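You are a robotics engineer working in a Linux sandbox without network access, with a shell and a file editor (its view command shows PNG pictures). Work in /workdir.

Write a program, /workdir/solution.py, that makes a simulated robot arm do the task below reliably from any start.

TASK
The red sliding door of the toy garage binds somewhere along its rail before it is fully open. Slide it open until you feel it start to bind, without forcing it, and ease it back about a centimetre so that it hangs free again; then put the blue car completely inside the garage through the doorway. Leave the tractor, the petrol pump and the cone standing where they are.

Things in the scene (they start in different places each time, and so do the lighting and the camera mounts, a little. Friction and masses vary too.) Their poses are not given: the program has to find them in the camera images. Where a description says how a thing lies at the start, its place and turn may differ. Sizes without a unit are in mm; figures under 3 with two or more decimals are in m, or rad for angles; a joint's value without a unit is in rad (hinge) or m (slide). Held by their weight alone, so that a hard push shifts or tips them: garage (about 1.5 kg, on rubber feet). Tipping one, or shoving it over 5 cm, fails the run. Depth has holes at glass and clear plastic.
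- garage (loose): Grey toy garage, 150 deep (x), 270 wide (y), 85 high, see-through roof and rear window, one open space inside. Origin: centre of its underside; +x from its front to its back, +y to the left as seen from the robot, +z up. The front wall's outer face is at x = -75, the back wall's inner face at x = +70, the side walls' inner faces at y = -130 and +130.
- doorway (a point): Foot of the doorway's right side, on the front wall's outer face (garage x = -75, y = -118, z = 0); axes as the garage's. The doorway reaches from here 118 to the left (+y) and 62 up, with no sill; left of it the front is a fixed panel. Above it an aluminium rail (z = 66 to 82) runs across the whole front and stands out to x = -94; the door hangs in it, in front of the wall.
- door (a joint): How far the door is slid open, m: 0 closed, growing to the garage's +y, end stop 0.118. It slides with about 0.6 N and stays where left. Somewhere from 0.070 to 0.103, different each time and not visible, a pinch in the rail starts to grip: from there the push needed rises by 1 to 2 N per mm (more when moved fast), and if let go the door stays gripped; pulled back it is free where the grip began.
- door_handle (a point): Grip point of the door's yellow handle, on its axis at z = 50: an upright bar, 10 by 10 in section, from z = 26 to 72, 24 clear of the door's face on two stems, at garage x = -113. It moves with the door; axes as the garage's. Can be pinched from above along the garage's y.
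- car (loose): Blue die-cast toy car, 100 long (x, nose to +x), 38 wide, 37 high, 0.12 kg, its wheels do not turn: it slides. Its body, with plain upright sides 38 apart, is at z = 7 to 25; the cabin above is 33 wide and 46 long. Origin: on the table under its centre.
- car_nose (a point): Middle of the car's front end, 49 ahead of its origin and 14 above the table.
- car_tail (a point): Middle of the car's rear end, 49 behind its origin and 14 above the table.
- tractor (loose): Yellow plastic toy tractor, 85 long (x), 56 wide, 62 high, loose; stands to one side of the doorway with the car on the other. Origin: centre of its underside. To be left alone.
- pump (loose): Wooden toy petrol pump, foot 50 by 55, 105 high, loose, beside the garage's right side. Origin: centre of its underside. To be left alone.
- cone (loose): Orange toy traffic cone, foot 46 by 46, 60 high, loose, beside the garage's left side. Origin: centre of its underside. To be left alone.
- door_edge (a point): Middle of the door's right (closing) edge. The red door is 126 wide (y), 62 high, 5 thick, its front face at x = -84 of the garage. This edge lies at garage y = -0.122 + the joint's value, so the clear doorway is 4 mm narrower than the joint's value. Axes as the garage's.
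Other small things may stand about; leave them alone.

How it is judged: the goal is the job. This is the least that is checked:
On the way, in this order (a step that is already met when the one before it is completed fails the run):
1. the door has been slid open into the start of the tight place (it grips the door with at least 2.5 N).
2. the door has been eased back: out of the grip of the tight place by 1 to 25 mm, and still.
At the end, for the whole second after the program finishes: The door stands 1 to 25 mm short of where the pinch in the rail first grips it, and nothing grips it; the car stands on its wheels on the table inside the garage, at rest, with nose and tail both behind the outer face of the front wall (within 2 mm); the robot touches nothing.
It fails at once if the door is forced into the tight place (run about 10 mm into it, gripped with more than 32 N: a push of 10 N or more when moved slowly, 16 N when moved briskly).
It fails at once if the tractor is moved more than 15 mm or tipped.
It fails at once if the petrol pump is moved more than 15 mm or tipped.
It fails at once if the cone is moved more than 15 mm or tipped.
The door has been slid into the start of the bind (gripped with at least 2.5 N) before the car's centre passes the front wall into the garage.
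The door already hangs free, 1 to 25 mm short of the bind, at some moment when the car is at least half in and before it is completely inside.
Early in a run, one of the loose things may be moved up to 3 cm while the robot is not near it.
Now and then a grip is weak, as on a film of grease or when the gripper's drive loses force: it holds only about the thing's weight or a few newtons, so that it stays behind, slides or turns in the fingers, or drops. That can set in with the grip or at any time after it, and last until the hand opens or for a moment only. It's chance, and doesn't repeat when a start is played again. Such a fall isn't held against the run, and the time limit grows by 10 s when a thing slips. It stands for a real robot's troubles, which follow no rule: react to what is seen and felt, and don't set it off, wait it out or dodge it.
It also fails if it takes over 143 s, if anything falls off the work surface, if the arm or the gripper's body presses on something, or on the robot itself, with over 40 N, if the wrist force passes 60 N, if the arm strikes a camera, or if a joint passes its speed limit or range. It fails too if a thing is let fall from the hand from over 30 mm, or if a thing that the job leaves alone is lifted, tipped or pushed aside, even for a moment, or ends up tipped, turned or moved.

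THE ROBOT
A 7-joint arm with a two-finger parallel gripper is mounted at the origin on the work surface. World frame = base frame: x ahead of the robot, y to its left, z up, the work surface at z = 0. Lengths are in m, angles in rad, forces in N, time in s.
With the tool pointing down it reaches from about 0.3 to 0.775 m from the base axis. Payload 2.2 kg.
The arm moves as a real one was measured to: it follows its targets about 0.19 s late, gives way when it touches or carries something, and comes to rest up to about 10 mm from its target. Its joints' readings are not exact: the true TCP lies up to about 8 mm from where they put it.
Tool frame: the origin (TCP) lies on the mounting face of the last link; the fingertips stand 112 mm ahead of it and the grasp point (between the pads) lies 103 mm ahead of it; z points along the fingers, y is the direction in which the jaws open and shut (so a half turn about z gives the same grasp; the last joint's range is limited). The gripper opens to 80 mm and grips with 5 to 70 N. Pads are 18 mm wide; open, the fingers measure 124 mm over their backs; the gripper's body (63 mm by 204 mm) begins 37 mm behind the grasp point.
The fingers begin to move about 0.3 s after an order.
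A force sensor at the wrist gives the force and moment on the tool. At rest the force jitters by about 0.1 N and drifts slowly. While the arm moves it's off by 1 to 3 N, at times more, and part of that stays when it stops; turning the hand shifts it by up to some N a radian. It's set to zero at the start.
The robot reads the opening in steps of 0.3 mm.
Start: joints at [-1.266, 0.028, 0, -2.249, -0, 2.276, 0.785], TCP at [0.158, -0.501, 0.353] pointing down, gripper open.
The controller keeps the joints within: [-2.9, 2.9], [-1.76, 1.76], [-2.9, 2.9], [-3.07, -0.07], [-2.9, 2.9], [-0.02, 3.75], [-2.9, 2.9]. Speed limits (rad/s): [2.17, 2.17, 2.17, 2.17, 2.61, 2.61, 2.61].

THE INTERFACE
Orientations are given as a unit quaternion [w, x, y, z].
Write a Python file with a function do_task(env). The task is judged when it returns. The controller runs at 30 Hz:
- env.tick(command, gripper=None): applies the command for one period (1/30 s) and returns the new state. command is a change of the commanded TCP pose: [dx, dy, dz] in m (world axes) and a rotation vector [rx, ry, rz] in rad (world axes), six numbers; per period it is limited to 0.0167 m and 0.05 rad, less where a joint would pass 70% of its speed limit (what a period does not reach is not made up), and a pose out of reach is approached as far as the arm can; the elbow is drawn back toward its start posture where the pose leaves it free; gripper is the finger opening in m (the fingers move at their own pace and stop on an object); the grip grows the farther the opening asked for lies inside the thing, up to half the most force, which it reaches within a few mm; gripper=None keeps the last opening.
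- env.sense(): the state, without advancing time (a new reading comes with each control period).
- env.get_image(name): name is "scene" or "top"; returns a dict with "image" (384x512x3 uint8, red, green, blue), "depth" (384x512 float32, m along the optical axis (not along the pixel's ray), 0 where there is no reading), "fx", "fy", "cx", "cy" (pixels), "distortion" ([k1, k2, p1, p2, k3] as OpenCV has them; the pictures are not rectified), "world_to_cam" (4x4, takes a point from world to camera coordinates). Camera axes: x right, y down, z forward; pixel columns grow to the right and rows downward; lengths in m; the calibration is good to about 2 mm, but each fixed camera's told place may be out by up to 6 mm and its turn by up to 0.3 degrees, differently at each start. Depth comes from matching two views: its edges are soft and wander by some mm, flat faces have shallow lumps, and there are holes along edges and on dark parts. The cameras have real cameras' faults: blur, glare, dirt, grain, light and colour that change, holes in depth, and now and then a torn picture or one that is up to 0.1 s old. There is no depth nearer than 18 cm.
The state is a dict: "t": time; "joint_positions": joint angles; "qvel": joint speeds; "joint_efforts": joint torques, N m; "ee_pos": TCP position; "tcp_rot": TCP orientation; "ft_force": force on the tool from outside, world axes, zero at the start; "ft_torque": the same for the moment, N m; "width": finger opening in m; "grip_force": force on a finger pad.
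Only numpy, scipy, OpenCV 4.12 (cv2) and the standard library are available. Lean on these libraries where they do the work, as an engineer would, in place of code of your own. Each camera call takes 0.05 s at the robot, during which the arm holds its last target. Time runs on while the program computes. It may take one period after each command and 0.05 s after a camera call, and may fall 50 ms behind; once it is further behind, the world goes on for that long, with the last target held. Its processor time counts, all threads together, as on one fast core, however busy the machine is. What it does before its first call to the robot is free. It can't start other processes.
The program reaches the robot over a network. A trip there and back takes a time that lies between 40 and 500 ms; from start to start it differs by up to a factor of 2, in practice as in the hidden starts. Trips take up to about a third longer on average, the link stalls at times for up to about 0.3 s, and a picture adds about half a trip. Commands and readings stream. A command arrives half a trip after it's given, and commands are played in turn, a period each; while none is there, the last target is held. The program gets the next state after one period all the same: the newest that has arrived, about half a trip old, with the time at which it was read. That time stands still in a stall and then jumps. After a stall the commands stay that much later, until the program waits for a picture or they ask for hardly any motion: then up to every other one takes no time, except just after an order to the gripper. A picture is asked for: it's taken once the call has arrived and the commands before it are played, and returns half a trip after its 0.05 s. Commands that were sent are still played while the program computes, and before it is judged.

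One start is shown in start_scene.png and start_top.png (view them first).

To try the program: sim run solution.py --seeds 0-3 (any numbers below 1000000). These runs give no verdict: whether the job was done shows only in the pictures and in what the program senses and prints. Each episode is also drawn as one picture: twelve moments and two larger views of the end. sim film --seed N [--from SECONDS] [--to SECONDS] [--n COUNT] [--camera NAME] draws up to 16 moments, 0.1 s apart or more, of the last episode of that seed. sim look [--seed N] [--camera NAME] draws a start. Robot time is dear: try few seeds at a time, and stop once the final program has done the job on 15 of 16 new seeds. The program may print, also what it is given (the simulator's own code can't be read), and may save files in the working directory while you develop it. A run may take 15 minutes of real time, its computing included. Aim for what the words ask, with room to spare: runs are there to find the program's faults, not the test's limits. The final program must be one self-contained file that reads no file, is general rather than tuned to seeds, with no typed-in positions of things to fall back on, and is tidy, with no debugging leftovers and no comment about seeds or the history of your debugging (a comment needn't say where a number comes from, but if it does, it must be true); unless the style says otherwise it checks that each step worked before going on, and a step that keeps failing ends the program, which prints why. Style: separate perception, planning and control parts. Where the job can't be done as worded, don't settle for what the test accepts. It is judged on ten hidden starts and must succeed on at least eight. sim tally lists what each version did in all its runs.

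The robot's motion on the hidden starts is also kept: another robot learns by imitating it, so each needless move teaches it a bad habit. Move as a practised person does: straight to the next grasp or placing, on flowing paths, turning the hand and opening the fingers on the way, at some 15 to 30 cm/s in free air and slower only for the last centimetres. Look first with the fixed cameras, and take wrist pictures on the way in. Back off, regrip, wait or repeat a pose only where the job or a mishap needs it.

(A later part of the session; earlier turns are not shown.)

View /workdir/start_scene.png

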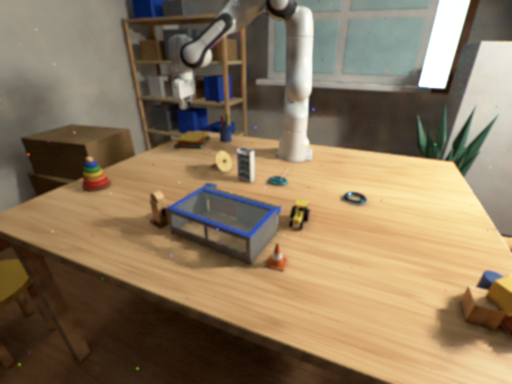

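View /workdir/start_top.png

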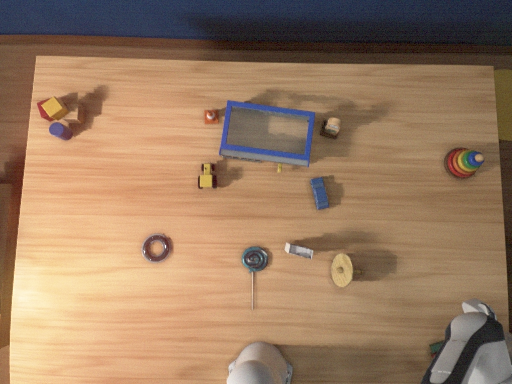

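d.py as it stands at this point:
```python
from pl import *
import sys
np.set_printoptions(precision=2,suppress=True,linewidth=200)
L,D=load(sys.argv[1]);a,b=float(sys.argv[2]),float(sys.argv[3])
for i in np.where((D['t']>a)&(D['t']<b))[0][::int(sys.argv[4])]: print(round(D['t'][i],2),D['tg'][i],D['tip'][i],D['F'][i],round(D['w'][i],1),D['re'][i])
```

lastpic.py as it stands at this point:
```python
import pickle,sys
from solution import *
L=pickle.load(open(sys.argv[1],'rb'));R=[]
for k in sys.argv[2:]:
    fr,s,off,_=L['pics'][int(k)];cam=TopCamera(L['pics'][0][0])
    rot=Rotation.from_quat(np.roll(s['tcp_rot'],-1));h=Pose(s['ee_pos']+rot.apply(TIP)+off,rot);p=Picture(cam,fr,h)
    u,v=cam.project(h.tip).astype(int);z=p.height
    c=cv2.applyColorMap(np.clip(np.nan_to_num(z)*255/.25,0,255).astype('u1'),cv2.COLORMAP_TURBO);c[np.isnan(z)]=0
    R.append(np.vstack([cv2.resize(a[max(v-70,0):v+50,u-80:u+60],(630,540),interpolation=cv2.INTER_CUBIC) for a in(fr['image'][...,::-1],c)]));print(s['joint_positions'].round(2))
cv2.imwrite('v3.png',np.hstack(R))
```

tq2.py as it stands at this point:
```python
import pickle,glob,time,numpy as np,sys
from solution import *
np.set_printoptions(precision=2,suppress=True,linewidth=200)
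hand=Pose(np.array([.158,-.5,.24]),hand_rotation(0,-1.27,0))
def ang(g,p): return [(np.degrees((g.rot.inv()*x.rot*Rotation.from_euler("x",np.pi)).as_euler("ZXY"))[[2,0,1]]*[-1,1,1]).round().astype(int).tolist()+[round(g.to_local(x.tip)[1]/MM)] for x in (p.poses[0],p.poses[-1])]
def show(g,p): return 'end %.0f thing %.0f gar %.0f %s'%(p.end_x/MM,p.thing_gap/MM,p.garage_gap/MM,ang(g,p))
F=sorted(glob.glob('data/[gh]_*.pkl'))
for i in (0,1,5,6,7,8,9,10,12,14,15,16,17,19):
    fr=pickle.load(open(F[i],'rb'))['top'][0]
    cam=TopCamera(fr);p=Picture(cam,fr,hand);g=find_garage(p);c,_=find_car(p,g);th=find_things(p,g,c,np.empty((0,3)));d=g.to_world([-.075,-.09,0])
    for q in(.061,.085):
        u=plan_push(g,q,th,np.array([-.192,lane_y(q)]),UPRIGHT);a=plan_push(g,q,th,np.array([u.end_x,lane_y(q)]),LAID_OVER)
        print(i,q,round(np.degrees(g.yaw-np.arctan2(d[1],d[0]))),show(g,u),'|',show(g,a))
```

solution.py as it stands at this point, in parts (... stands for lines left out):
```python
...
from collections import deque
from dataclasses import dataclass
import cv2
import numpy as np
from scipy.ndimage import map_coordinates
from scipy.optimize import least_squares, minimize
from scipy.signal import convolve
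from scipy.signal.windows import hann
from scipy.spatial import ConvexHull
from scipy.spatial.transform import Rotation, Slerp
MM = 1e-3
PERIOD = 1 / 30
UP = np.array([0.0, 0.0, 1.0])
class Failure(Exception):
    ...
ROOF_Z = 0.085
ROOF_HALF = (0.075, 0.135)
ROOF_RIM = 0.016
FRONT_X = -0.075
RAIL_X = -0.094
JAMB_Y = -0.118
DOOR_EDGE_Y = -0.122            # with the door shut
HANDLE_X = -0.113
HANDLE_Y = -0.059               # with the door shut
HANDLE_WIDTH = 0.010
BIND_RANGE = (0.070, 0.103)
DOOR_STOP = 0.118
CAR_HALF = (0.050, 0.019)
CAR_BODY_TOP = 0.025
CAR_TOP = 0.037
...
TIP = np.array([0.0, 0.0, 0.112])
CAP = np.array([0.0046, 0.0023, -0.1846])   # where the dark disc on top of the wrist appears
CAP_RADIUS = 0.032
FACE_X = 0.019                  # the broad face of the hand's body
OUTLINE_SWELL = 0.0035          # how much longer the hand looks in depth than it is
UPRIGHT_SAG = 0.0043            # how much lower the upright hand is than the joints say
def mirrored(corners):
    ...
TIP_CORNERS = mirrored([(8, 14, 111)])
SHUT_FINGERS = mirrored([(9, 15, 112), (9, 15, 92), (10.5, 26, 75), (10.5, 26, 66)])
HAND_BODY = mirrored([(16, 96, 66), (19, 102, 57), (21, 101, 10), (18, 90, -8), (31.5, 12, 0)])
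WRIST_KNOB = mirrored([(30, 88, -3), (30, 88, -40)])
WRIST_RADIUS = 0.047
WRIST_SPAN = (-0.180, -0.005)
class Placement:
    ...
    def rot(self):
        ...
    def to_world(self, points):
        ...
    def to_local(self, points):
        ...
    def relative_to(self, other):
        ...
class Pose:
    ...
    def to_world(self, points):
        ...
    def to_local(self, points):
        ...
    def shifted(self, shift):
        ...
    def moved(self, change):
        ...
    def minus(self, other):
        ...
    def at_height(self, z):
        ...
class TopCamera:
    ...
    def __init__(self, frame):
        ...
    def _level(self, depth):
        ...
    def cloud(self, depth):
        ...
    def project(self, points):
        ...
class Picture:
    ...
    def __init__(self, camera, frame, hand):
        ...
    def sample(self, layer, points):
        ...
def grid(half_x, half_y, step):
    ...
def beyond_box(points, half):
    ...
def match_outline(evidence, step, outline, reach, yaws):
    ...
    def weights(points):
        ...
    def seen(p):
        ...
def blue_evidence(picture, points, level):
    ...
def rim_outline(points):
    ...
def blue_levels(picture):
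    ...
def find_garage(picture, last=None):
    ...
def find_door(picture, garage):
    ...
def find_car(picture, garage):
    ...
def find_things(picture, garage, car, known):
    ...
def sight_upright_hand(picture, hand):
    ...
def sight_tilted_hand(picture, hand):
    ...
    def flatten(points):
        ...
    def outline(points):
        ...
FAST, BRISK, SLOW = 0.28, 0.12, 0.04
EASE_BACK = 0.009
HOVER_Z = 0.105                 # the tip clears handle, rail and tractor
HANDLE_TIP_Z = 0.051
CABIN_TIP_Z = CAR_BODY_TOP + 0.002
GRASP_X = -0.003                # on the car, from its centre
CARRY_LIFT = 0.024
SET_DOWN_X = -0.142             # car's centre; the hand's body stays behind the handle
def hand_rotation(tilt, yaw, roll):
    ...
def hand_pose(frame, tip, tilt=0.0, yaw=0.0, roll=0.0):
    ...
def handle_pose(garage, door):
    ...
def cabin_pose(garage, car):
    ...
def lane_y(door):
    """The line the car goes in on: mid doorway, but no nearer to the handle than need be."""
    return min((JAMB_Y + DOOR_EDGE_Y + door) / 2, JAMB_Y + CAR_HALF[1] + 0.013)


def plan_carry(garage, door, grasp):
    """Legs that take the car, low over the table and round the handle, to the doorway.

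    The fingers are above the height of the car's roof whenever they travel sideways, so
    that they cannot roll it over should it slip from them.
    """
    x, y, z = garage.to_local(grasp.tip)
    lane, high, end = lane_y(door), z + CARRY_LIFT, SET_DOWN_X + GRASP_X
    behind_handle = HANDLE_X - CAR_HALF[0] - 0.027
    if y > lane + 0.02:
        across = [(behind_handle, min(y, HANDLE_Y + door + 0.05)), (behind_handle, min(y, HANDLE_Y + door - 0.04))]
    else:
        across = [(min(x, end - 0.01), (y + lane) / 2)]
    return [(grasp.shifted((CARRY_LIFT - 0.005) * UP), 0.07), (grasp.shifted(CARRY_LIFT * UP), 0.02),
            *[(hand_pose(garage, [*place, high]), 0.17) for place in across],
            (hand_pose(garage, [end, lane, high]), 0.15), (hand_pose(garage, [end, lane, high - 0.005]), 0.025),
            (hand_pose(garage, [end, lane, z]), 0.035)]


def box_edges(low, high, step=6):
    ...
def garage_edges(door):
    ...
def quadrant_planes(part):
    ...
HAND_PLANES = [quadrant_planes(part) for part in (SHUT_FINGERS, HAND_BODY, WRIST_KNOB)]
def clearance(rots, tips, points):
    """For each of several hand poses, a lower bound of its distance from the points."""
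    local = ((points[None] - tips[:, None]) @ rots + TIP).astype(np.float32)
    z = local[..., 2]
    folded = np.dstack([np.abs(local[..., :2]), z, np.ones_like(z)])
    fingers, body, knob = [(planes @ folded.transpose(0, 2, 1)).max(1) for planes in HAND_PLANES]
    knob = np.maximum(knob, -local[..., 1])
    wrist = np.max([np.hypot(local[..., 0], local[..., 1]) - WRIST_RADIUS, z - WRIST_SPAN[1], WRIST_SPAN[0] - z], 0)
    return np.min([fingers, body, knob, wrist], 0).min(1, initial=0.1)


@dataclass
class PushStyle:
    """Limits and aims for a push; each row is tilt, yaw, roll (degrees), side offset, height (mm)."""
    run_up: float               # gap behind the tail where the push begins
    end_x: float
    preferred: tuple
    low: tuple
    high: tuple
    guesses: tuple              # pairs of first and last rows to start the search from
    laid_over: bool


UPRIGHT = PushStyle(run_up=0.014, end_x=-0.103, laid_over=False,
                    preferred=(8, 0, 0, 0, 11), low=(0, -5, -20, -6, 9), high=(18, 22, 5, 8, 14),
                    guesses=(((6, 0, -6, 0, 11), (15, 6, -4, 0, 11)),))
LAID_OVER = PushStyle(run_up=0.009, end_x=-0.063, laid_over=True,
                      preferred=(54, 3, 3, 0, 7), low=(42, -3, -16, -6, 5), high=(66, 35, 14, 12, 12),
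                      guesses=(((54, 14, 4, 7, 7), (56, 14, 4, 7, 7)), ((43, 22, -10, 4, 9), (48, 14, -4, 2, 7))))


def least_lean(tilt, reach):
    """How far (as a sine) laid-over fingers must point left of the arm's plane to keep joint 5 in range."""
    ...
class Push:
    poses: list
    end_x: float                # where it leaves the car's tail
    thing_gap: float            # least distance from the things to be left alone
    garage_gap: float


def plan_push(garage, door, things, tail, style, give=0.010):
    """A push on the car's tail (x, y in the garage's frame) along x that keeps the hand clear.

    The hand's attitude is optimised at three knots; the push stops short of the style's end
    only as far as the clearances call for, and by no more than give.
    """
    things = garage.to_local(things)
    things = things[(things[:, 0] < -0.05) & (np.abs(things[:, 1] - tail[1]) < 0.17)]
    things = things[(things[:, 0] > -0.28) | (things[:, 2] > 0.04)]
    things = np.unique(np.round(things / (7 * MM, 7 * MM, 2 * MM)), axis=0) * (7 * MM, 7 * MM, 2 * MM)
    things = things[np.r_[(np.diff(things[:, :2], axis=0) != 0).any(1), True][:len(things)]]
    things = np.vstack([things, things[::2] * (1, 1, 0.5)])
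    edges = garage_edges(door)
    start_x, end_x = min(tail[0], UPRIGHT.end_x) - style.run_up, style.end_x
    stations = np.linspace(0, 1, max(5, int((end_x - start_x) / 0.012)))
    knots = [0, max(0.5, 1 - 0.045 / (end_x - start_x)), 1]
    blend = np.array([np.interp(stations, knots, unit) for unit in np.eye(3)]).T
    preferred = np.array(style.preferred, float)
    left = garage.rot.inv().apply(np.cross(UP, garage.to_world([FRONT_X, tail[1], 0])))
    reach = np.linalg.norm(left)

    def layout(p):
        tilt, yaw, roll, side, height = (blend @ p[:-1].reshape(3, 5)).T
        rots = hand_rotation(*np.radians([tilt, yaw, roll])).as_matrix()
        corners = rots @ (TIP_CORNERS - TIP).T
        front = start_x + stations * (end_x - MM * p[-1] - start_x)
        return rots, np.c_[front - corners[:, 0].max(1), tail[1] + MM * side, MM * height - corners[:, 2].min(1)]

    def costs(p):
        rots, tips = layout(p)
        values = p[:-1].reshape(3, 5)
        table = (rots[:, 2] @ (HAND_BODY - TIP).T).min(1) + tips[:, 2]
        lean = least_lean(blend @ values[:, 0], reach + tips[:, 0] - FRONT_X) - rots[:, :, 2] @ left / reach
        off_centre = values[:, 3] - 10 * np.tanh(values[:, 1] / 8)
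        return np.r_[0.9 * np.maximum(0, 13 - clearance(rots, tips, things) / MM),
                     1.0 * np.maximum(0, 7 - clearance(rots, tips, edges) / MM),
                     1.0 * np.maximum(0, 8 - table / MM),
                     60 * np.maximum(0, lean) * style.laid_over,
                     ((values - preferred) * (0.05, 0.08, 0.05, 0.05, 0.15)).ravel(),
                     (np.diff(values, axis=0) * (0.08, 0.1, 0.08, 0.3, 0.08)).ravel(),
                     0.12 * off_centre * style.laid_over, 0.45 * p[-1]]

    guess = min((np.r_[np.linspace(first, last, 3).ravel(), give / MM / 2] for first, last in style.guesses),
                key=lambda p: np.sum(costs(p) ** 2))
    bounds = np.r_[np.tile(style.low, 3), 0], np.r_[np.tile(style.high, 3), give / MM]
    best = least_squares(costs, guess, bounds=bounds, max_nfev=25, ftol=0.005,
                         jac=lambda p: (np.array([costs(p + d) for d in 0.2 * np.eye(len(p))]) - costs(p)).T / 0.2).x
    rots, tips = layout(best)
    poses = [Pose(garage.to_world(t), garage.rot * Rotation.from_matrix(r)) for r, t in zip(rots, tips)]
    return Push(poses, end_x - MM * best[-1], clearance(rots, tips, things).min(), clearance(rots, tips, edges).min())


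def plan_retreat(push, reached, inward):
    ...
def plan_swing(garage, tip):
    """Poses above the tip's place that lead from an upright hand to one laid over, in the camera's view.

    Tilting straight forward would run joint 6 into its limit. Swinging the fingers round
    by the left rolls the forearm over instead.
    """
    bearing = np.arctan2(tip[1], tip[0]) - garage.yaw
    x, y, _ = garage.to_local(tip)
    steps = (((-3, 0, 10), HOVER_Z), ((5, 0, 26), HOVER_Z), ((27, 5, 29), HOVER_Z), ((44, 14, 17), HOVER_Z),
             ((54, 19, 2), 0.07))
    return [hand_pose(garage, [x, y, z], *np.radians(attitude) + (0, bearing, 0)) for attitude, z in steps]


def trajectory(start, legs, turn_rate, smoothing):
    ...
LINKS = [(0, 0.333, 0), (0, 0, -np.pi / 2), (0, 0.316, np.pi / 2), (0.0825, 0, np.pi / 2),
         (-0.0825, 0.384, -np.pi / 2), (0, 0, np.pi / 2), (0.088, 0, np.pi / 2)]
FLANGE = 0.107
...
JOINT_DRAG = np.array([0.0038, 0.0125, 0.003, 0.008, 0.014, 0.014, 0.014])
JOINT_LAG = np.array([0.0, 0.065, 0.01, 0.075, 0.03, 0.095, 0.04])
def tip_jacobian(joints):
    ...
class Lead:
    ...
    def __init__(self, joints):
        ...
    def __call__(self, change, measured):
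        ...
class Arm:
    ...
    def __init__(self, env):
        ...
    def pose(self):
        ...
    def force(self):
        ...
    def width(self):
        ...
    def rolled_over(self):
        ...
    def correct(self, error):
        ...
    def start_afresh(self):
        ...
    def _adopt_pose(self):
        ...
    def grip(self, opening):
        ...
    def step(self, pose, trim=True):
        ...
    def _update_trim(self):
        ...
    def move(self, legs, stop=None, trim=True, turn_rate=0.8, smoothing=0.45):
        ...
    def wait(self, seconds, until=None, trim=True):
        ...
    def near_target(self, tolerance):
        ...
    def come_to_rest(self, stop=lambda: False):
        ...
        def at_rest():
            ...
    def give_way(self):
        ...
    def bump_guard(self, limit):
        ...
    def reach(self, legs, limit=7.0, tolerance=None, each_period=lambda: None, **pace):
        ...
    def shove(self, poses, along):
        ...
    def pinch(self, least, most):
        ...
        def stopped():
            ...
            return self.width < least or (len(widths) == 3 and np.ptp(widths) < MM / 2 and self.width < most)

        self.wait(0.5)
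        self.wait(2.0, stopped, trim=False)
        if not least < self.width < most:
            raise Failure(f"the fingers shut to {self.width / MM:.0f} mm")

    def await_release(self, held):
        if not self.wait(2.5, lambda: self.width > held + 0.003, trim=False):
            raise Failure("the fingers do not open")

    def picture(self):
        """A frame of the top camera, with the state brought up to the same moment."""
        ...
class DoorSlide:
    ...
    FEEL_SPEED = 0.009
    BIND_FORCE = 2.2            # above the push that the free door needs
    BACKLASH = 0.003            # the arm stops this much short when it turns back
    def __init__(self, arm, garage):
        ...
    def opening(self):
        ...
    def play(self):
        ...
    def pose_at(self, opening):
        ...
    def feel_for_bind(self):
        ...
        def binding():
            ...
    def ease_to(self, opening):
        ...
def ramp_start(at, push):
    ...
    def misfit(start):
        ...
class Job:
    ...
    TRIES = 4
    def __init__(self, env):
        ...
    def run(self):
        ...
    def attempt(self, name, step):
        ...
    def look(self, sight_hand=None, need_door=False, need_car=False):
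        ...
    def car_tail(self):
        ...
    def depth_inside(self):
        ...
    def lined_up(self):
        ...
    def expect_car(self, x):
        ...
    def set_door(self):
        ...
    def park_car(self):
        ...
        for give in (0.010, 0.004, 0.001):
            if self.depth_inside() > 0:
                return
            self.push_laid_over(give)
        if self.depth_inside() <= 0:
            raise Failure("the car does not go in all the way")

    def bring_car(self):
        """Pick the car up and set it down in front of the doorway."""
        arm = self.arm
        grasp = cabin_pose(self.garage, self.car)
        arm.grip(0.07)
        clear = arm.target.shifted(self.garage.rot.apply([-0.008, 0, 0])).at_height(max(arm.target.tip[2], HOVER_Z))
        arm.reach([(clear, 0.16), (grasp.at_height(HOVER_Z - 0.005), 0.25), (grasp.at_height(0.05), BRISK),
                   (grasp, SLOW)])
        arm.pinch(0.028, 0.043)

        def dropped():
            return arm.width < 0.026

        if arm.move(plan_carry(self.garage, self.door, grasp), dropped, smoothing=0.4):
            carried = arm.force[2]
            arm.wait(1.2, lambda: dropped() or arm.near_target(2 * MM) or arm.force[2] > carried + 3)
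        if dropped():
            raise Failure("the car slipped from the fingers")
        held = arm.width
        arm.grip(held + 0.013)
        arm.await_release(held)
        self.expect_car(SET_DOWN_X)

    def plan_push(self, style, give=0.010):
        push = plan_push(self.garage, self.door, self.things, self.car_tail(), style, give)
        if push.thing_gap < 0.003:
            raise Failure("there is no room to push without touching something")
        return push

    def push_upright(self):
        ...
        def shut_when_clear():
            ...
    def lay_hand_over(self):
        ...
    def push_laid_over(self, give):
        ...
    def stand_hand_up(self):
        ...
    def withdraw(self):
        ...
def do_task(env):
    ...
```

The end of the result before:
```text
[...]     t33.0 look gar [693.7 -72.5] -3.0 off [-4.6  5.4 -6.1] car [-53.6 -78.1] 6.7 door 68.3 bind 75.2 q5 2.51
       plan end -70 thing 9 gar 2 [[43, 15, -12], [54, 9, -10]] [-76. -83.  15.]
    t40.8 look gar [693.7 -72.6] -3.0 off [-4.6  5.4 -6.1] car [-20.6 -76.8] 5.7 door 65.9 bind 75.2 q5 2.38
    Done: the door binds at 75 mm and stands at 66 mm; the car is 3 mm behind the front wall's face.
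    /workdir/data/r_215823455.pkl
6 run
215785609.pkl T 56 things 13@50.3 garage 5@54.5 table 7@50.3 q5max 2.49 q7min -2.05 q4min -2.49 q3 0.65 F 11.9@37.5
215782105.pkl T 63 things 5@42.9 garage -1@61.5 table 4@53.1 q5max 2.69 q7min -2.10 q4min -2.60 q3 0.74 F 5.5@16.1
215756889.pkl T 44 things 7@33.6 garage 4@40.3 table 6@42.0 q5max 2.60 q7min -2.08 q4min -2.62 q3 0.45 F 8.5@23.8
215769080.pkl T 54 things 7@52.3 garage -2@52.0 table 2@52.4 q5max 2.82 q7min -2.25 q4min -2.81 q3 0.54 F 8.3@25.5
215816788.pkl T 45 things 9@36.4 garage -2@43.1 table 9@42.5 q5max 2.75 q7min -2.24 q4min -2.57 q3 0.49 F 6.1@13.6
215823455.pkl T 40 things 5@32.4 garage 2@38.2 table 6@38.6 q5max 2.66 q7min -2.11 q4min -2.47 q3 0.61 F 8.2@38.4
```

```bash
cd /workdir; python3 pl.py data/r_215785609.pkl 14 42 v.png; python3 pl.py data/r_215756889.pkl 21 45 v2.png; python3 d.py data/r_215756889.pkl 23.5 30 5;python3 lastpic.py data/r_215756889.pkl 3 4
```

View /workdir/v.png

View /workdir/v3.png

```text
23.52 [-144.68  -85.78   27.  ] [-143.93  -80.85   33.54] [ 0.12 -0.54 -1.02] 32.6 [0.52 0.03 0.44]
23.68 [-144.68  -85.78   27.  ] [-144.95  -81.09   27.83] [ 0.37 -0.72 -0.87] 32.6 [0.46 0.03 0.4 ]
23.85 [-144.68  -85.78   27.  ] [-145.32  -81.57   26.  ] [-1.51  1.53  4.48] 32.6 [0.41 0.02 0.32]
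24.01 [-144.68  -85.78   27.  ] [-145.32  -81.57   26.  ] [-1.48  1.43  4.62] 32.6 [0.39 0.02 0.28]
24.18 [-144.68  -85.78   27.  ] [-145.32  -81.58   26.  ] [-1.47  1.8   4.65] 32.6 [0.37 0.03 0.26]
24.35 [-144.68  -85.78   27.  ] [-145.32  -81.59   26.  ] [-1.51  1.93  4.54] 32.6 [0.36 0.03 0.25]
24.52 [-144.68  -85.78   27.  ] [-145.39  -82.32   26.01] [0.53 0.49 0.23] 36.8 [0.32 0.02 0.17]
24.68 [-144.68  -85.78   29.01] [-145.92  -85.45   26.04] [ 0.39 -0.63  0.47] 45.2 [ 0.17  0.05 -0.07]
24.84 [-146.2   -85.78   39.91] [-146.05  -86.12   26.04] [ 0.46 -0.13  0.24] 45.7 [ 0.15  0.24 -0.13]
25.01 [-157.41  -85.76   48.28] [-146.03  -86.13   26.05] [ 0.42 -0.13  0.27] 45.7 [ 0.17  1.68 -0.12]
25.18 [-176.68  -85.73   49.  ] [-144.9   -86.54   27.15] [ 0.08 -0.18 -0.46] 45.7 [ 0.16  4.01 -0.13]
25.34 [-196.46  -85.7    48.91] [-143.11  -87.31   34.22] [ 1.24 -0.56  0.13] 45.7 [ 0.1   6.04 -0.15]
25.52 [-210.42  -85.68   46.39] [-148.12  -88.41   45.79] [ 1.7  -0.28  0.91] 45.7 [-0.14  5.95 -0.43]
25.68 [-213.43  -85.68   39.31] [-165.1   -89.17   48.05] [ 0.67 -0.67 -0.96] 45.7 [-0.58  3.07 -0.49]
25.83 [-213.44  -85.68   30.98] [-185.97  -89.02   45.89] [ 0.06 -0.02  0.38] 40.1 [-0.75  0.86 -0.39]
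26.02 [-213.44  -85.68   22.65] [-206.62  -88.76   43.34] [-0.36 -0.75 -0.7 ] 22.4 [-0.68 -0.49 -0.36]
26.18 [-213.44  -85.68   15.02] [-215.88  -88.88   37.71] [ 0.38 -0.13  0.73] 5.9 [-0.44  0.08 -0.46]
26.35 [-213.44  -85.68   11.52] [-216.04  -88.71   32.21] [ 0.69 -0.    0.15] 0.5 [-0.43 -0.06 -0.5 ]
26.51 [-213.44  -85.68   11.26] [-215.02  -88.65   25.6 ] [ 0.74 -0.01  0.05] 0.5 [-0.4  -0.16 -0.53]
26.68 [-213.44  -85.68   11.26] [-215.07  -88.32   17.29] [ 0.93 -0.    0.4 ] 0.5 [-0.31 -0.04 -0.57]
26.85 [-213.38  -85.68   11.26] [-214.96  -87.77   12.07] [ 0.78 -0.41  0.28] 0.5 [-0.2   0.16 -0.56]
27.02 [-210.93  -85.68   11.26] [-214.58  -87.11   10.95] [ 0.4  -0.45  0.22] 0.5 [-0.13  0.24 -0.51]
27.18 [-203.35  -85.69   11.27] [-214.63  -86.5    10.69] [ 0.5  -0.36  0.18] 0.5 [-0.06  0.3  -0.47]
27.35 [-194.19  -85.71   11.28] [-214.98  -85.99   10.05] [ 0.6  -0.58  0.21] 0.5 [ 0.01  0.42 -0.46]
27.52 [-185.03  -85.72   11.29] [-214.09  -85.25    9.55] [ 0.4  -0.5   0.34] 0.5 [ 0.07  0.45 -0.38]
27.68 [-175.86  -85.73   11.3 ] [-207.35  -86.49   10.21] [ 0.38 -0.06  0.68] 0.5 [ 0.07  0.27 -0.38]
27.85 [-166.7   -85.75   11.31] [-198.34  -88.25   10.68] [-0.52 -0.44  0.36] 0.5 [ 0.15  0.28 -0.38]
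28.01 [-157.53  -85.76   11.32] [-190.47  -88.58   10.73] [-0.63 -0.67 -0.07] 0.5 [ 0.24  0.33 -0.3 ]
28.18 [-148.36  -85.78   11.34] [-181.25  -87.47   10.82] [-0.78 -1.21  0.57] 0.5 [ 0.34  0.36 -0.15]
28.34 [-139.2   -85.79   11.38] [-171.81  -86.19   10.88] [-0.86 -0.67  0.49] 0.5 [ 0.44  0.43 -0.02]
28.52 [-130.03  -85.81   11.41] [-162.19  -85.77   10.93] [-0.77 -0.59  1.47] 0.5 [0.5  0.51 0.01]
28.66 [-120.87  -85.82   11.44] [-154.46  -85.73   10.97] [-0.84 -0.99 -0.2 ] 0.5 [ 0.52  0.55 -0.01]
28.85 [-113.2   -85.83   11.47] [-144.08  -85.7    11.02] [ 0.23 -1.1   0.23] 0.5 [ 0.55  0.5  -0.08]
29.02 [-110.61  -85.84   11.48] [-135.08  -85.73   11.07] [-0.41 -0.44  0.82] 0.5 [ 0.59  0.39 -0.15]
29.18 [-110.66  -85.84   11.48] [-126.08  -85.76   11.12] [-0.68 -1.01  0.54] 0.5 [ 0.62  0.24 -0.22]
29.34 [-115.43  -85.83   12.06] [-118.72  -85.75   11.04] [-0.95 -0.66  1.18] 0.5 [ 0.65  0.1  -0.32]
29.51 [-123.79  -85.82   20.24] [-115.93  -85.76   10.96] [-1.68 -0.84  2.1 ] 0.5 [ 0.65  0.03 -0.35]
29.67 [-125.65  -85.81   38.24] [-115.93  -85.75   10.95] [-1.59 -0.79  1.96] 0.5 [ 0.54 -0.09 -0.26]
29.85 [-127.06  -85.81   55.49] [-115.63  -85.84   11.72] [ 0.07 -0.87 -0.8 ] 0.5 [-0.79 -1.57  0.8 ]
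[-0.27  0.38  0.08 -2.41  2.53  2.54 -2.08]
[ 0.28  0.26 -0.35 -2.4   2.45  2.81 -1.78]
```

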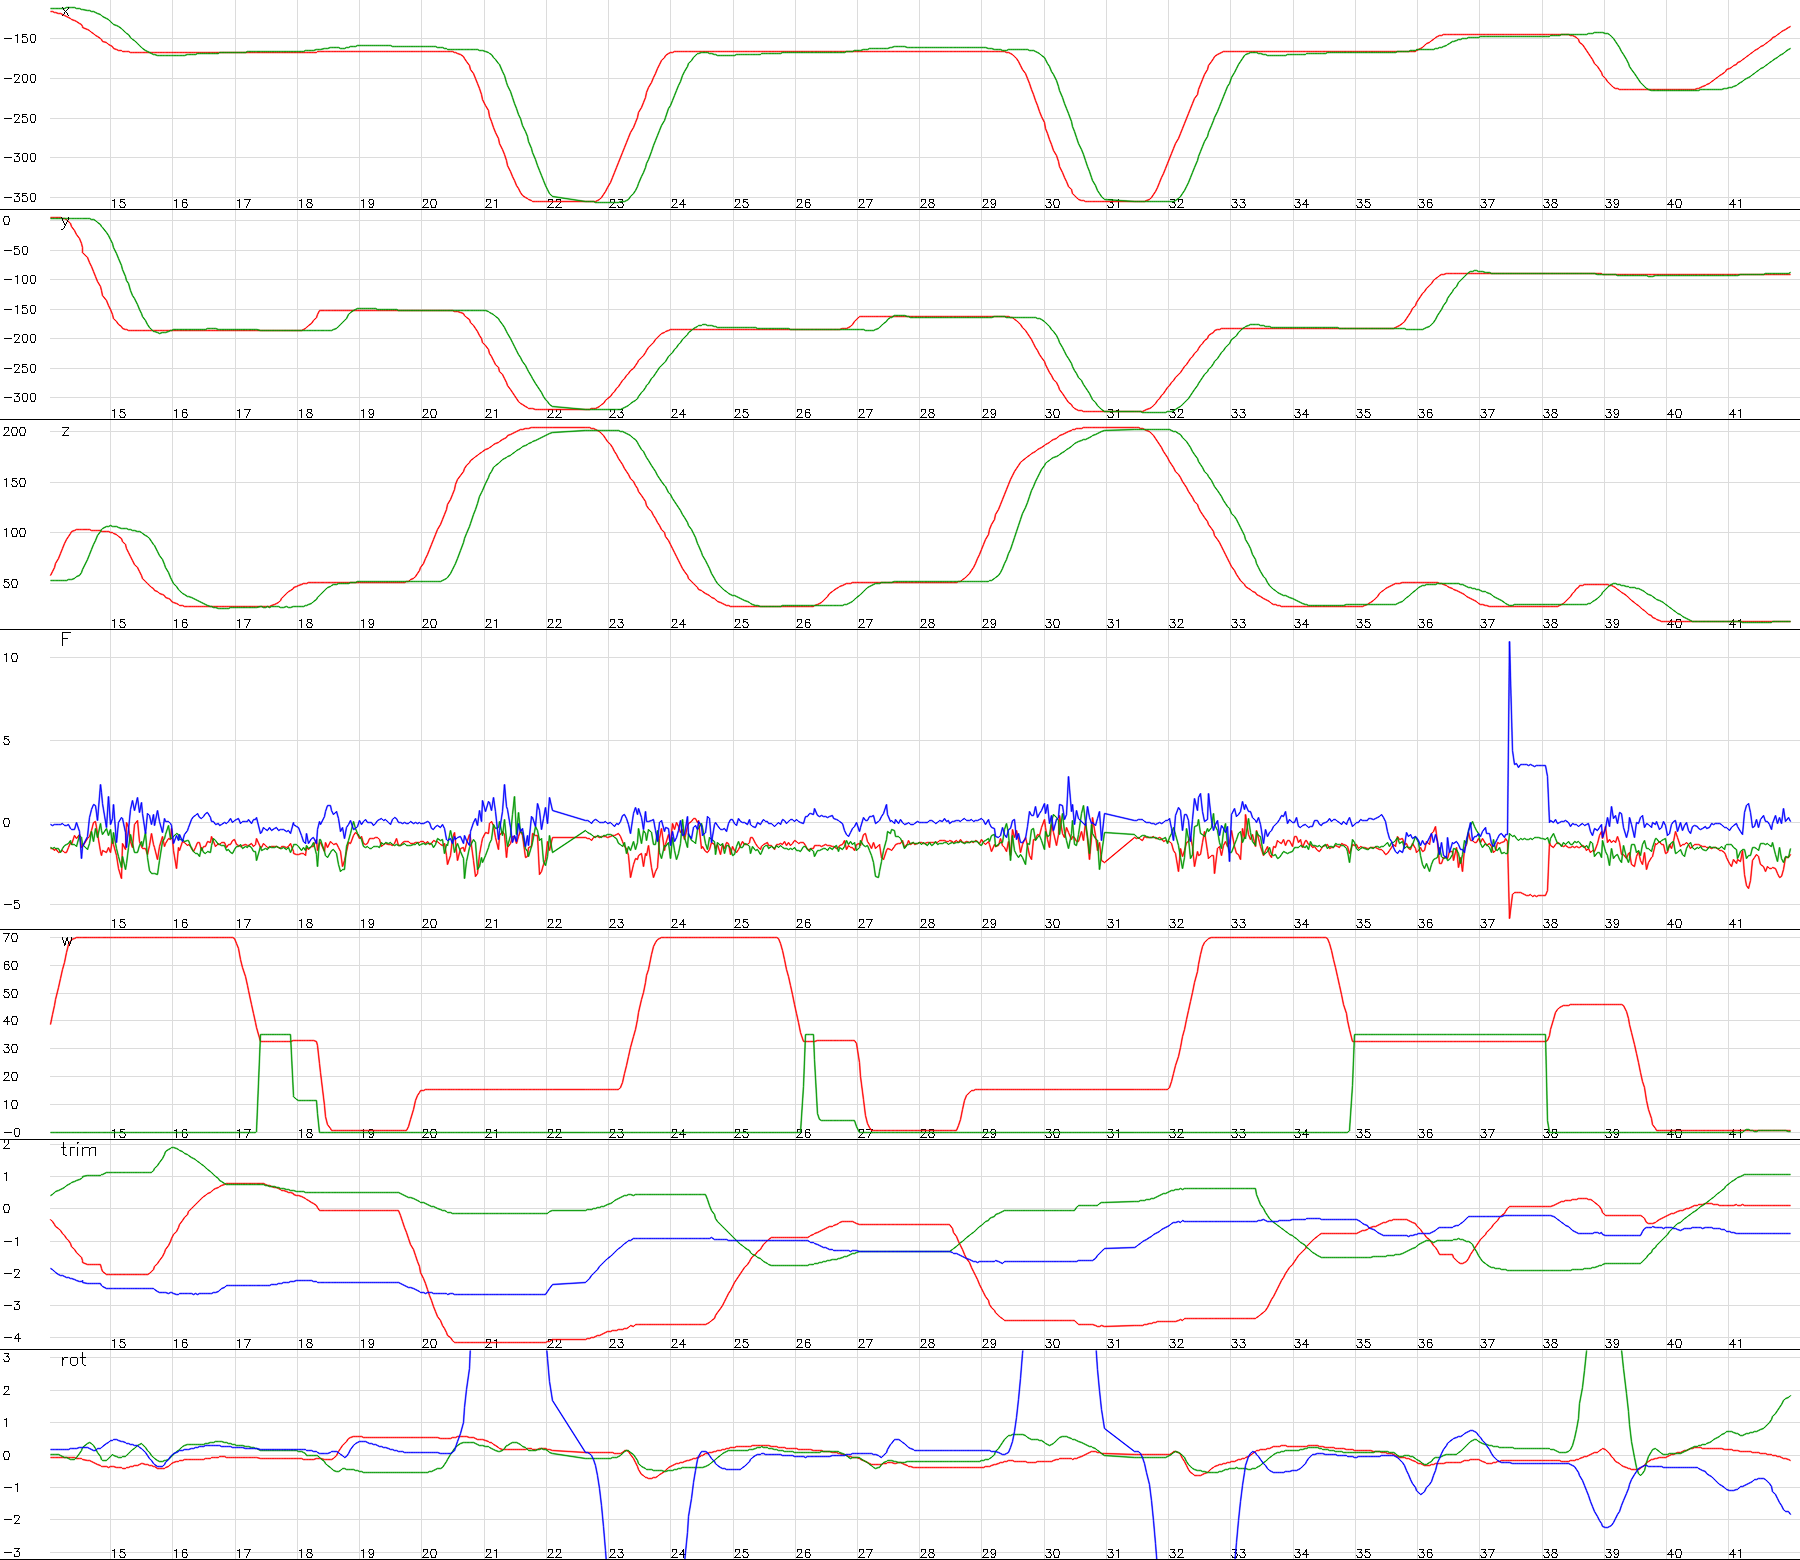

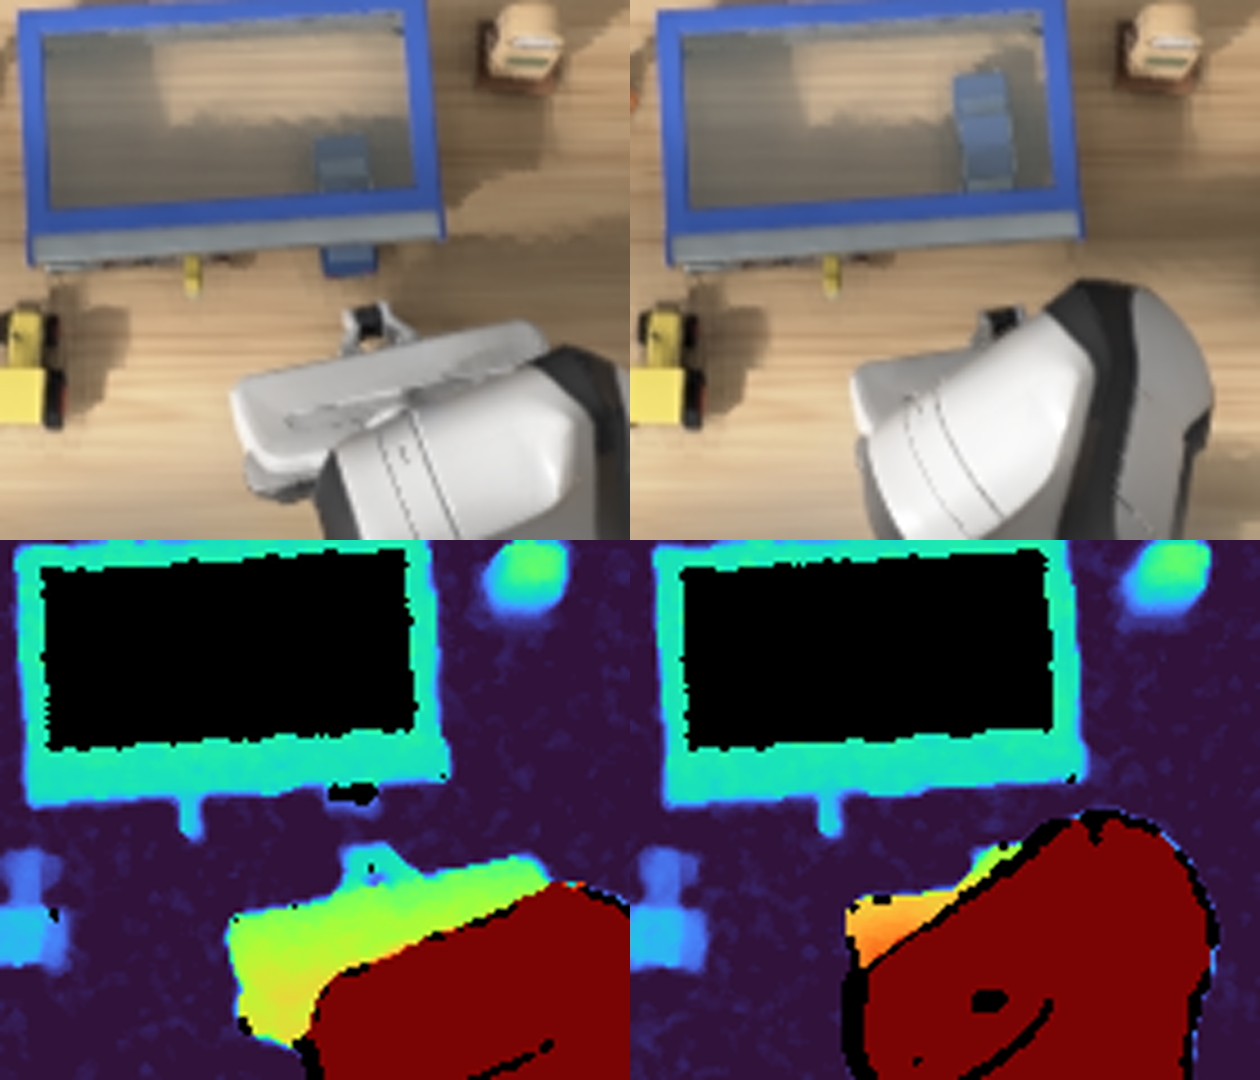

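```bash
cd /workdir; python3 - <<'E'
s=open('solution.py').read()
s=s.replace('''def plan_push(garage, door, things, tail, style, give=0.010):
    """A push on the car's tail (x, y in the garage's frame) along x that keeps the hand clear.
''','''def plan_push(garage, door, things, car, style, give=0.010):
    """A push on the car's tail, along the garage's x and through the car's centre, that keeps the hand clear.
''')
s=s.replace('''    things = garage.to_local(things)
''','''    car = car.relative_to(garage)
    tail = car.to_world([-CAR_HALF[0], 0, 0])
    aim = np.clip(car.xy[1] - tail[1], -0.008, 0.008) / MM
    things = garage.to_local(things)
''')
s=s.replace('''        off_centre = values[:, 3] - 10 * np.tanh(values[:, 1] / 8)
''','''        off_centre = values[:, 3] - 13 * np.tanh(values[:, 1] / 8) - aim     # a yawed tip touches with its corner
''')
s=s.replace("0.12 * off_centre * style.laid_over,","(0.33 if style.laid_over else 0.15) * off_centre,")
s=s.replace("(values - preferred) * (0.05, 0.08, 0.05, 0.05, 0.15)","(values - preferred) * (0.05, 0.08, 0.05, 0.02, 0.15)")
s=s.replace("high=(66, 35, 14, 12, 12)","high=(66, 35, 14, 21, 12)")
s=s.replace("(((54, 14, 4, 7, 7), (56, 14, 4, 7, 7)), ((43, 22, -10, 4, 9), (48, 14, -4, 2, 7)))","(((54, 14, 4, 11, 7), (56, 14, 4, 11, 7)), ((43, 22, -10, 11, 9), (48, 14, -4, 9, 7)))")
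s=s.replace("self.things, self.car_tail(), style, give)","self.things, self.car, style, give)")
s=s.replace("JAMB_Y + CAR_HALF[1] + 0.013)","JAMB_Y + CAR_HALF[1] + 0.011)")
s=s.replace("((54, 19, 2), 0.07))","((54, 19, 2), 0.085))")
s=s.replace('''            (hand_pose(garage, [end, lane, high]), 0.15), (hand''','''            (hand_pose(garage, [end - 0.006, lane + np.clip(y - lane, -0.018, 0.018), high]), 0.15),
            (hand_pose(garage, [end, lane, high]), 0.055), (hand''')
s=s.replace("(hand_pose(garage, [end, lane, z]), 0.035)]","(hand_pose(garage, [end, lane, z + 0.004]), 0.04), (hand_pose(garage, [end, lane, z]), 0.015)]")
a=s.index("    def bring_car");b=s.index("    def plan_push(self")
s=s[:a]+'''    def bring_car(self):
        """Pick the car up and set it down in front of the doorway."""
        arm = self.arm
        grasp = cabin_pose(self.garage, self.car)
        clear = arm.target.shifted(self.garage.rot.apply([-0.008, 0, 0])).at_height(max(arm.target.tip[2], HOVER_Z))
        approach = [(clear, 0.16), (grasp.at_height(HOVER_Z - 0.005), 0.25)]
        for _ in range(self.TRIES):
            arm.grip(0.065)
            if not arm.wait(2.0, lambda: arm.width > 0.012):
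                raise Failure("the fingers do not open")
            arm.reach([*approach, (grasp.at_height(0.052), BRISK), (grasp, SLOW)])
            arm.pinch(0.028, 0.043)
            if arm.carry(plan_carry(self.garage, self.door, grasp), 0.026):
                held = arm.width
                arm.grip(held + 0.013)
                arm.await_release(held)
                self.expect_car(SET_DOWN_X)
                return
            if np.linalg.norm(arm.pose.tip[:2] - grasp.tip[:2]) > 0.008:
                break
            print("The car stayed behind; gripping it again.")
            approach = []
        raise Failure("the car slipped from the fingers")

'''+s[b:]
s=s.replace('''    def await_release''','''    def carry(self, legs, least):
        """Follow the legs and set the held thing down. Returns False as soon as it is lost."""
        def lost():
            return self.width < least

        if self.move(legs, lost, smoothing=0.4):
            carrying = self.force[2]
            self.wait(1.2, lambda: lost() or self.near_target(2 * MM) or self.force[2] > carrying + 3)
        return not lost()

    def await_release''')
open('solution.py','w').write(s)
t=open('tq2.py').read()
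t=t.replace("np.array([-.192,lane_y(q)])","Placement(g.to_world([-.142,lane_y(q),0])[:2],g.yaw)").replace("np.array([u.end_x,lane_y(q)])","Placement(g.to_world([u.end_x+.05,lane_y(q)+5*MM,0])[:2],g.yaw+.06)")
open('tq2.py','w').write(t)
E
OMP_NUM_THREADS=1 python3 tq2.py
```

```text
0 0.061 -11 end -104 thing 100 gar 7 [[11, 4, -1, -83], [17, 10, -1, -82]] | end -68 thing 100 gar 5 [[51, 19, 7, -74], [53, 19, 6, -81]]
0 0.085 -11 end -104 thing 100 gar 7 [[11, 4, -1, -81], [16, 8, 0, -81]] | end -64 thing 100 gar 7 [[48, 15, 10, -71], [56, 17, 12, -71]]
1 0.061 0 end -104 thing 100 gar 7 [[11, 4, -1, -83], [17, 10, -1, -82]] | end -69 thing 100 gar 4 [[54, 13, 4, -75], [56, 18, 4, -82]]
1 0.085 0 end -104 thing 100 gar 7 [[11, 4, -1, -81], [16, 8, 0, -81]] | end -64 thing 100 gar 7 [[53, 12, 5, -72], [56, 11, 5, -72]]
5 0.061 16 end -103 thing 13 gar 7 [[10, 4, -5, -83], [18, 10, -6, -82]] | end -71 thing 10 gar 1 [[44, 20, -9, -75], [48, 11, -3, -80]]
5 0.085 16 end -105 thing 13 gar 7 [[7, 1, -5, -87], [16, 7, -8, -85]] | end -68 thing 9 gar 3 [[47, 11, -7, -71], [52, 9, -1, -76]]
6 0.061 -5 end -104 thing 13 gar 7 [[10, 4, -10, -83], [18, 9, -8, -82]] | end -70 thing 10 gar 2 [[43, 22, -7, -74], [48, 14, 2, -80]]
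6 0.085 -5 end -104 thing 13 gar 7 [[8, 2, -10, -85], [18, 7, -7, -84]] | end -72 thing 11 gar 3 [[44, 20, -5, -71], [44, 10, 4, -74]]
7 0.061 16 end -104 thing 13 gar 7 [[8, 3, -6, -85], [18, 9, -10, -84]] | end -70 thing 9 gar -0 [[43, 21, -10, -76], [48, 11, -4, -80]]
7 0.085 16 end -104 thing 13 gar 7 [[11, 3, -7, -83], [17, 8, -10, -82]] | end -71 thing 10 gar 3 [[43, 20, -10, -74], [48, 7, -4, -81]]
8 0.061 16 end -104 thing 13 gar 7 [[11, 4, -7, -83], [18, 9, -13, -82]] | end -70 thing 8 gar -1 [[43, 23, -11, -75], [48, 11, -5, -79]]
8 0.085 16 end -104 thing 13 gar 7 [[8, 3, -7, -83], [15, 9, -12, -82]] | end -70 thing 8 gar -2 [[43, 23, -11, -73], [42, 6, -5, -80]]
9 0.061 10 end -104 thing 13 gar 7 [[9, 4, -7, -83], [18, 9, -9, -82]] | end -70 thing 9 gar 0 [[43, 21, -10, -76], [49, 11, -3, -80]]
9 0.085 10 end -104 thing 13 gar 7 [[8, 3, -8, -82], [17, 8, -8, -81]] | end -71 thing 10 gar 2 [[44, 19, -9, -73], [48, 7, -4, -80]]
10 0.061 10 end -104 thing 13 gar 7 [[11, 4, -9, -83], [18, 9, -12, -83]] | end -70 thing 9 gar -1 [[43, 22, -10, -76], [47, 11, -4, -79]]
10 0.085 10 end -104 thing 13 gar 7 [[10, 3, -8, -83], [18, 8, -13, -82]] | end -70 thing 8 gar -0 [[43, 17, -11, -73], [46, 8, -4, -79]]
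12 0.061 -2 end -104 thing 13 gar 7 [[12, 4, -8, -83], [18, 9, -10, -82]] | end -72 thing 8 gar 0 [[44, 22, -9, -74], [45, 12, -1, -79]]
12 0.085 -2 end -105 thing 13 gar 7 [[7, 2, -6, -85], [15, 8, -8, -84]] | end -73 thing 10 gar 2 [[42, 21, -8, -71], [44, 10, 0, -75]]
14 0.061 13 end -104 thing 13 gar 7 [[12, 4, -8, -82], [18, 9, -11, -82]] | end -70 thing 8 gar -0 [[43, 22, -10, -76], [49, 11, -3, -79]]
14 0.085 13 end -105 thing 13 gar 7 [[7, 1, -8, -86], [13, 9, -9, -84]] | end -71 thing 10 gar 2 [[43, 20, -11, -72], [50, 8, -6, -78]]
15 0.061 -17 end -103 thing 13 gar 7 [[10, 4, -6, -83], [18, 9, -8, -82]] | end -73 thing 7 gar -0 [[42, 32, -5, -74], [48, 25, 2, -84]]
15 0.085 -17 end -104 thing 13 gar 7 [[9, 1, -4, -85], [18, 7, -9, -84]] | end -72 thing 4 gar -0 [[42, 31, -4, -68], [48, 18, 6, -66]]
16 0.061 0 end -104 thing 13 gar 7 [[8, 3, -7, -84], [18, 9, -11, -83]] | end -72 thing 8 gar 1 [[43, 23, -12, -74], [51, 13, -5, -81]]
16 0.085 0 end -104 thing 13 gar 7 [[7, 2, -7, -84], [17, 8, -10, -83]] | end -71 thing 7 gar 0 [[43, 23, -11, -73], [50, 13, -5, -77]]
17 0.061 3 end -104 thing 13 gar 7 [[11, 3, -8, -84], [17, 10, -8, -83]] | end -71 thing 10 gar 2 [[44, 20, -9, -75], [49, 11, -3, -81]]
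17 0.085 3 end -105 thing 13 gar 7 [[7, 1, -7, -86], [17, 7, -6, -84]] | end -70 thing 10 gar 2 [[43, 21, -10, -74], [48, 9, -3, -77]]
19 0.061 -10 end -104 thing 13 gar 7 [[10, 3, -5, -84], [18, 9, -12, -83]] | end -72 thing 7 gar -1 [[42, 29, -8, -72], [44, 14, 2, -76]]
19 0.085 -10 end -104 thing 13 gar 7 [[9, 2, -6, -84], [16, 8, -10, -83]] | end -71 thing 5 gar 1 [[43, 27, -9, -72], [45, 10, 1, -78]]
```

```bash
cd /workdir; python3 - <<'E'
s=open('solution.py').read()
s=s.replace("np.r_[0.9 * np.maximum(0, 13 -","np.r_[1.4 * np.maximum(0, 13 -")
s=s.replace("guesses=(((6, 0, -6, 0, 11), (15, 6, -4, 0, 11)),))","guesses=(((10, 0, 0, 0, 11), (11, 0, 0, 0, 11)), ((7, 1, -8, 2, 12), (16, 7, -8, 2, 12))))")
a=s.index("    guess = min((np.r_");b=s.index("    rots, tips = layout(best)")
s=s[:a]+'''    def slopes(p):
        return (np.array([costs(p + nudge) for nudge in 0.2 * np.eye(len(p))]) - costs(p)).T / 0.2

    bounds = np.r_[np.tile(style.low, 3), 0], np.r_[np.tile(style.high, 3), give / MM]
    best = min((least_squares(costs, np.r_[np.linspace(*guess, 3).ravel(), give / MM / 2], slopes, bounds,
                              max_nfev=22, ftol=0.003) for guess in style.guesses), key=lambda fit: fit.cost).x
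'''+s[b:]
open('solution.py','w').write(s)
E
time OMP_NUM_THREADS=1 python3 tq2.py
```

```text
0 0.061 -11 end -104 thing 100 gar 7 [[11, 4, -1, -82], [17, 10, -1, -82]] | end -66 thing 100 gar 5 [[46, 21, 2, -74], [59, 23, 7, -81]]
0 0.085 -11 end -103 thing 100 gar 7 [[9, 0, 0, -88], [10, 0, 0, -88]] | end -65 thing 100 gar 6 [[46, 11, 13, -72], [53, 13, 14, -71]]
1 0.061 0 end -104 thing 100 gar 7 [[11, 4, -1, -82], [17, 10, -1, -82]] | end -68 thing 100 gar 6 [[61, 16, 1, -74], [65, 21, 7, -81]]
1 0.085 0 end -103 thing 100 gar 7 [[9, 0, 0, -88], [10, 0, 0, -88]] | end -64 thing 100 gar 7 [[53, 12, 5, -72], [56, 11, 5, -72]]
5 0.061 16 end -104 thing 13 gar 7 [[12, 3, -6, -85], [18, 9, -8, -84]] | end -73 thing 11 gar 1 [[47, 17, -9, -73], [56, 8, -8, -80]]
5 0.085 16 end -104 thing 13 gar 7 [[11, 3, -5, -83], [18, 7, -8, -82]] | end -71 thing 12 gar 3 [[43, 20, -10, -74], [50, 8, -4, -78]]
6 0.061 -5 end -104 thing 13 gar 7 [[6, 3, -10, -84], [18, 9, -7, -83]] | end -72 thing 12 gar 2 [[46, 22, -6, -74], [47, 13, 2, -79]]
6 0.085 -5 end -104 thing 13 gar 7 [[7, 3, -11, -83], [14, 9, -6, -82]] | end -72 thing 12 gar 3 [[44, 20, -5, -72], [43, 8, 4, -75]]
7 0.061 16 end -104 thing 13 gar 7 [[11, 4, -7, -83], [18, 9, -11, -83]] | end -71 thing 12 gar -0 [[43, 21, -10, -76], [49, 10, -8, -80]]
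7 0.085 16 end -104 thing 13 gar 7 [[9, 2, -6, -84], [16, 8, -9, -83]] | end -71 thing 12 gar 1 [[43, 21, -10, -74], [49, 8, -7, -78]]
8 0.061 16 end -104 thing 13 gar 7 [[11, 4, -8, -83], [18, 9, -14, -82]] | end -72 thing 12 gar 2 [[45, 29, -10, -72], [51, 10, -10, -81]]
8 0.085 16 end -104 thing 13 gar 7 [[8, 2, -8, -84], [17, 8, -12, -83]] | end -72 thing 12 gar 2 [[45, 20, -12, -67], [54, 9, -9, -66]]
9 0.061 10 end -104 thing 13 gar 7 [[9, 4, -8, -83], [18, 9, -9, -82]] | end -73 thing 12 gar 1 [[44, 14, -12, -73], [50, 10, -7, -81]]
9 0.085 10 end -105 thing 13 gar 7 [[7, 1, -8, -85], [15, 8, -9, -84]] | end -71 thing 12 gar 2 [[45, 15, -11, -71], [52, 9, -8, -72]]
10 0.061 10 end -104 thing 13 gar 7 [[10, 3, -8, -84], [18, 9, -12, -83]] | end -73 thing 11 gar -1 [[43, 22, -10, -75], [45, 10, -5, -79]]
10 0.085 10 end -105 thing 13 gar 7 [[7, 2, -8, -85], [14, 9, -11, -84]] | end -69 thing 12 gar 1 [[43, 19, -11, -73], [49, 5, -7, -84]]
12 0.061 -2 end -104 thing 13 gar 7 [[11, 3, -7, -84], [18, 9, -10, -83]] | end -73 thing 11 gar -1 [[44, 22, -9, -73], [43, 12, -1, -78]]
12 0.085 -2 end -105 thing 13 gar 7 [[10, 2, -7, -86], [15, 8, -9, -86]] | end -73 thing 11 gar 2 [[44, 22, -8, -70], [44, 10, 0, -74]]
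14 0.061 13 end -104 thing 13 gar 7 [[12, 4, -8, -82], [18, 9, -11, -82]] | end -70 thing 10 gar -1 [[43, 22, -11, -76], [48, 11, -4, -79]]
14 0.085 13 end -104 thing 13 gar 7 [[9, 2, -8, -84], [16, 8, -10, -83]] | end -71 thing 11 gar 0 [[43, 22, -11, -74], [47, 8, -5, -79]]
15 0.061 -17 end -104 thing 14 gar 7 [[11, 4, -6, -83], [18, 9, -9, -83]] | end -73 thing 10 gar -2 [[42, 33, -5, -76], [47, 26, -1, -88]]
15 0.085 -17 end -105 thing 13 gar 7 [[8, 2, -7, -85], [16, 8, -8, -84]] | end -71 thing 8 gar -2 [[42, 29, -5, -69], [49, 18, 2, -66]]
16 0.061 0 end -104 thing 13 gar 7 [[8, 3, -5, -84], [17, 10, -12, -83]] | end -73 thing 10 gar 0 [[43, 23, -11, -74], [51, 13, -6, -80]]
16 0.085 0 end -104 thing 13 gar 7 [[10, 2, -7, -84], [16, 8, -11, -83]] | end -73 thing 10 gar -0 [[44, 21, -10, -68], [51, 13, -6, -77]]
17 0.061 3 end -104 thing 13 gar 7 [[12, 4, -8, -83], [18, 9, -7, -82]] | end -69 thing 11 gar 0 [[43, 22, -10, -76], [50, 12, -3, -79]]
17 0.085 3 end -104 thing 13 gar 7 [[10, 1, -5, -87], [14, 3, 0, -88]] | end -71 thing 12 gar 1 [[44, 20, -9, -73], [46, 9, -3, -77]]
19 0.061 -10 end -104 thing 13 gar 7 [[7, 3, -6, -85], [17, 10, -12, -84]] | end -73 thing 10 gar -3 [[42, 29, -9, -73], [43, 14, 2, -76]]
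19 0.085 -10 end -104 thing 13 gar 7 [[11, 2, -7, -84], [18, 7, -10, -83]] | end -73 thing 10 gar -2 [[43, 28, -9, -71], [43, 14, 1, -76]]

real	0m14.869s
user	0m14.375s
sys	0m0.306s
```

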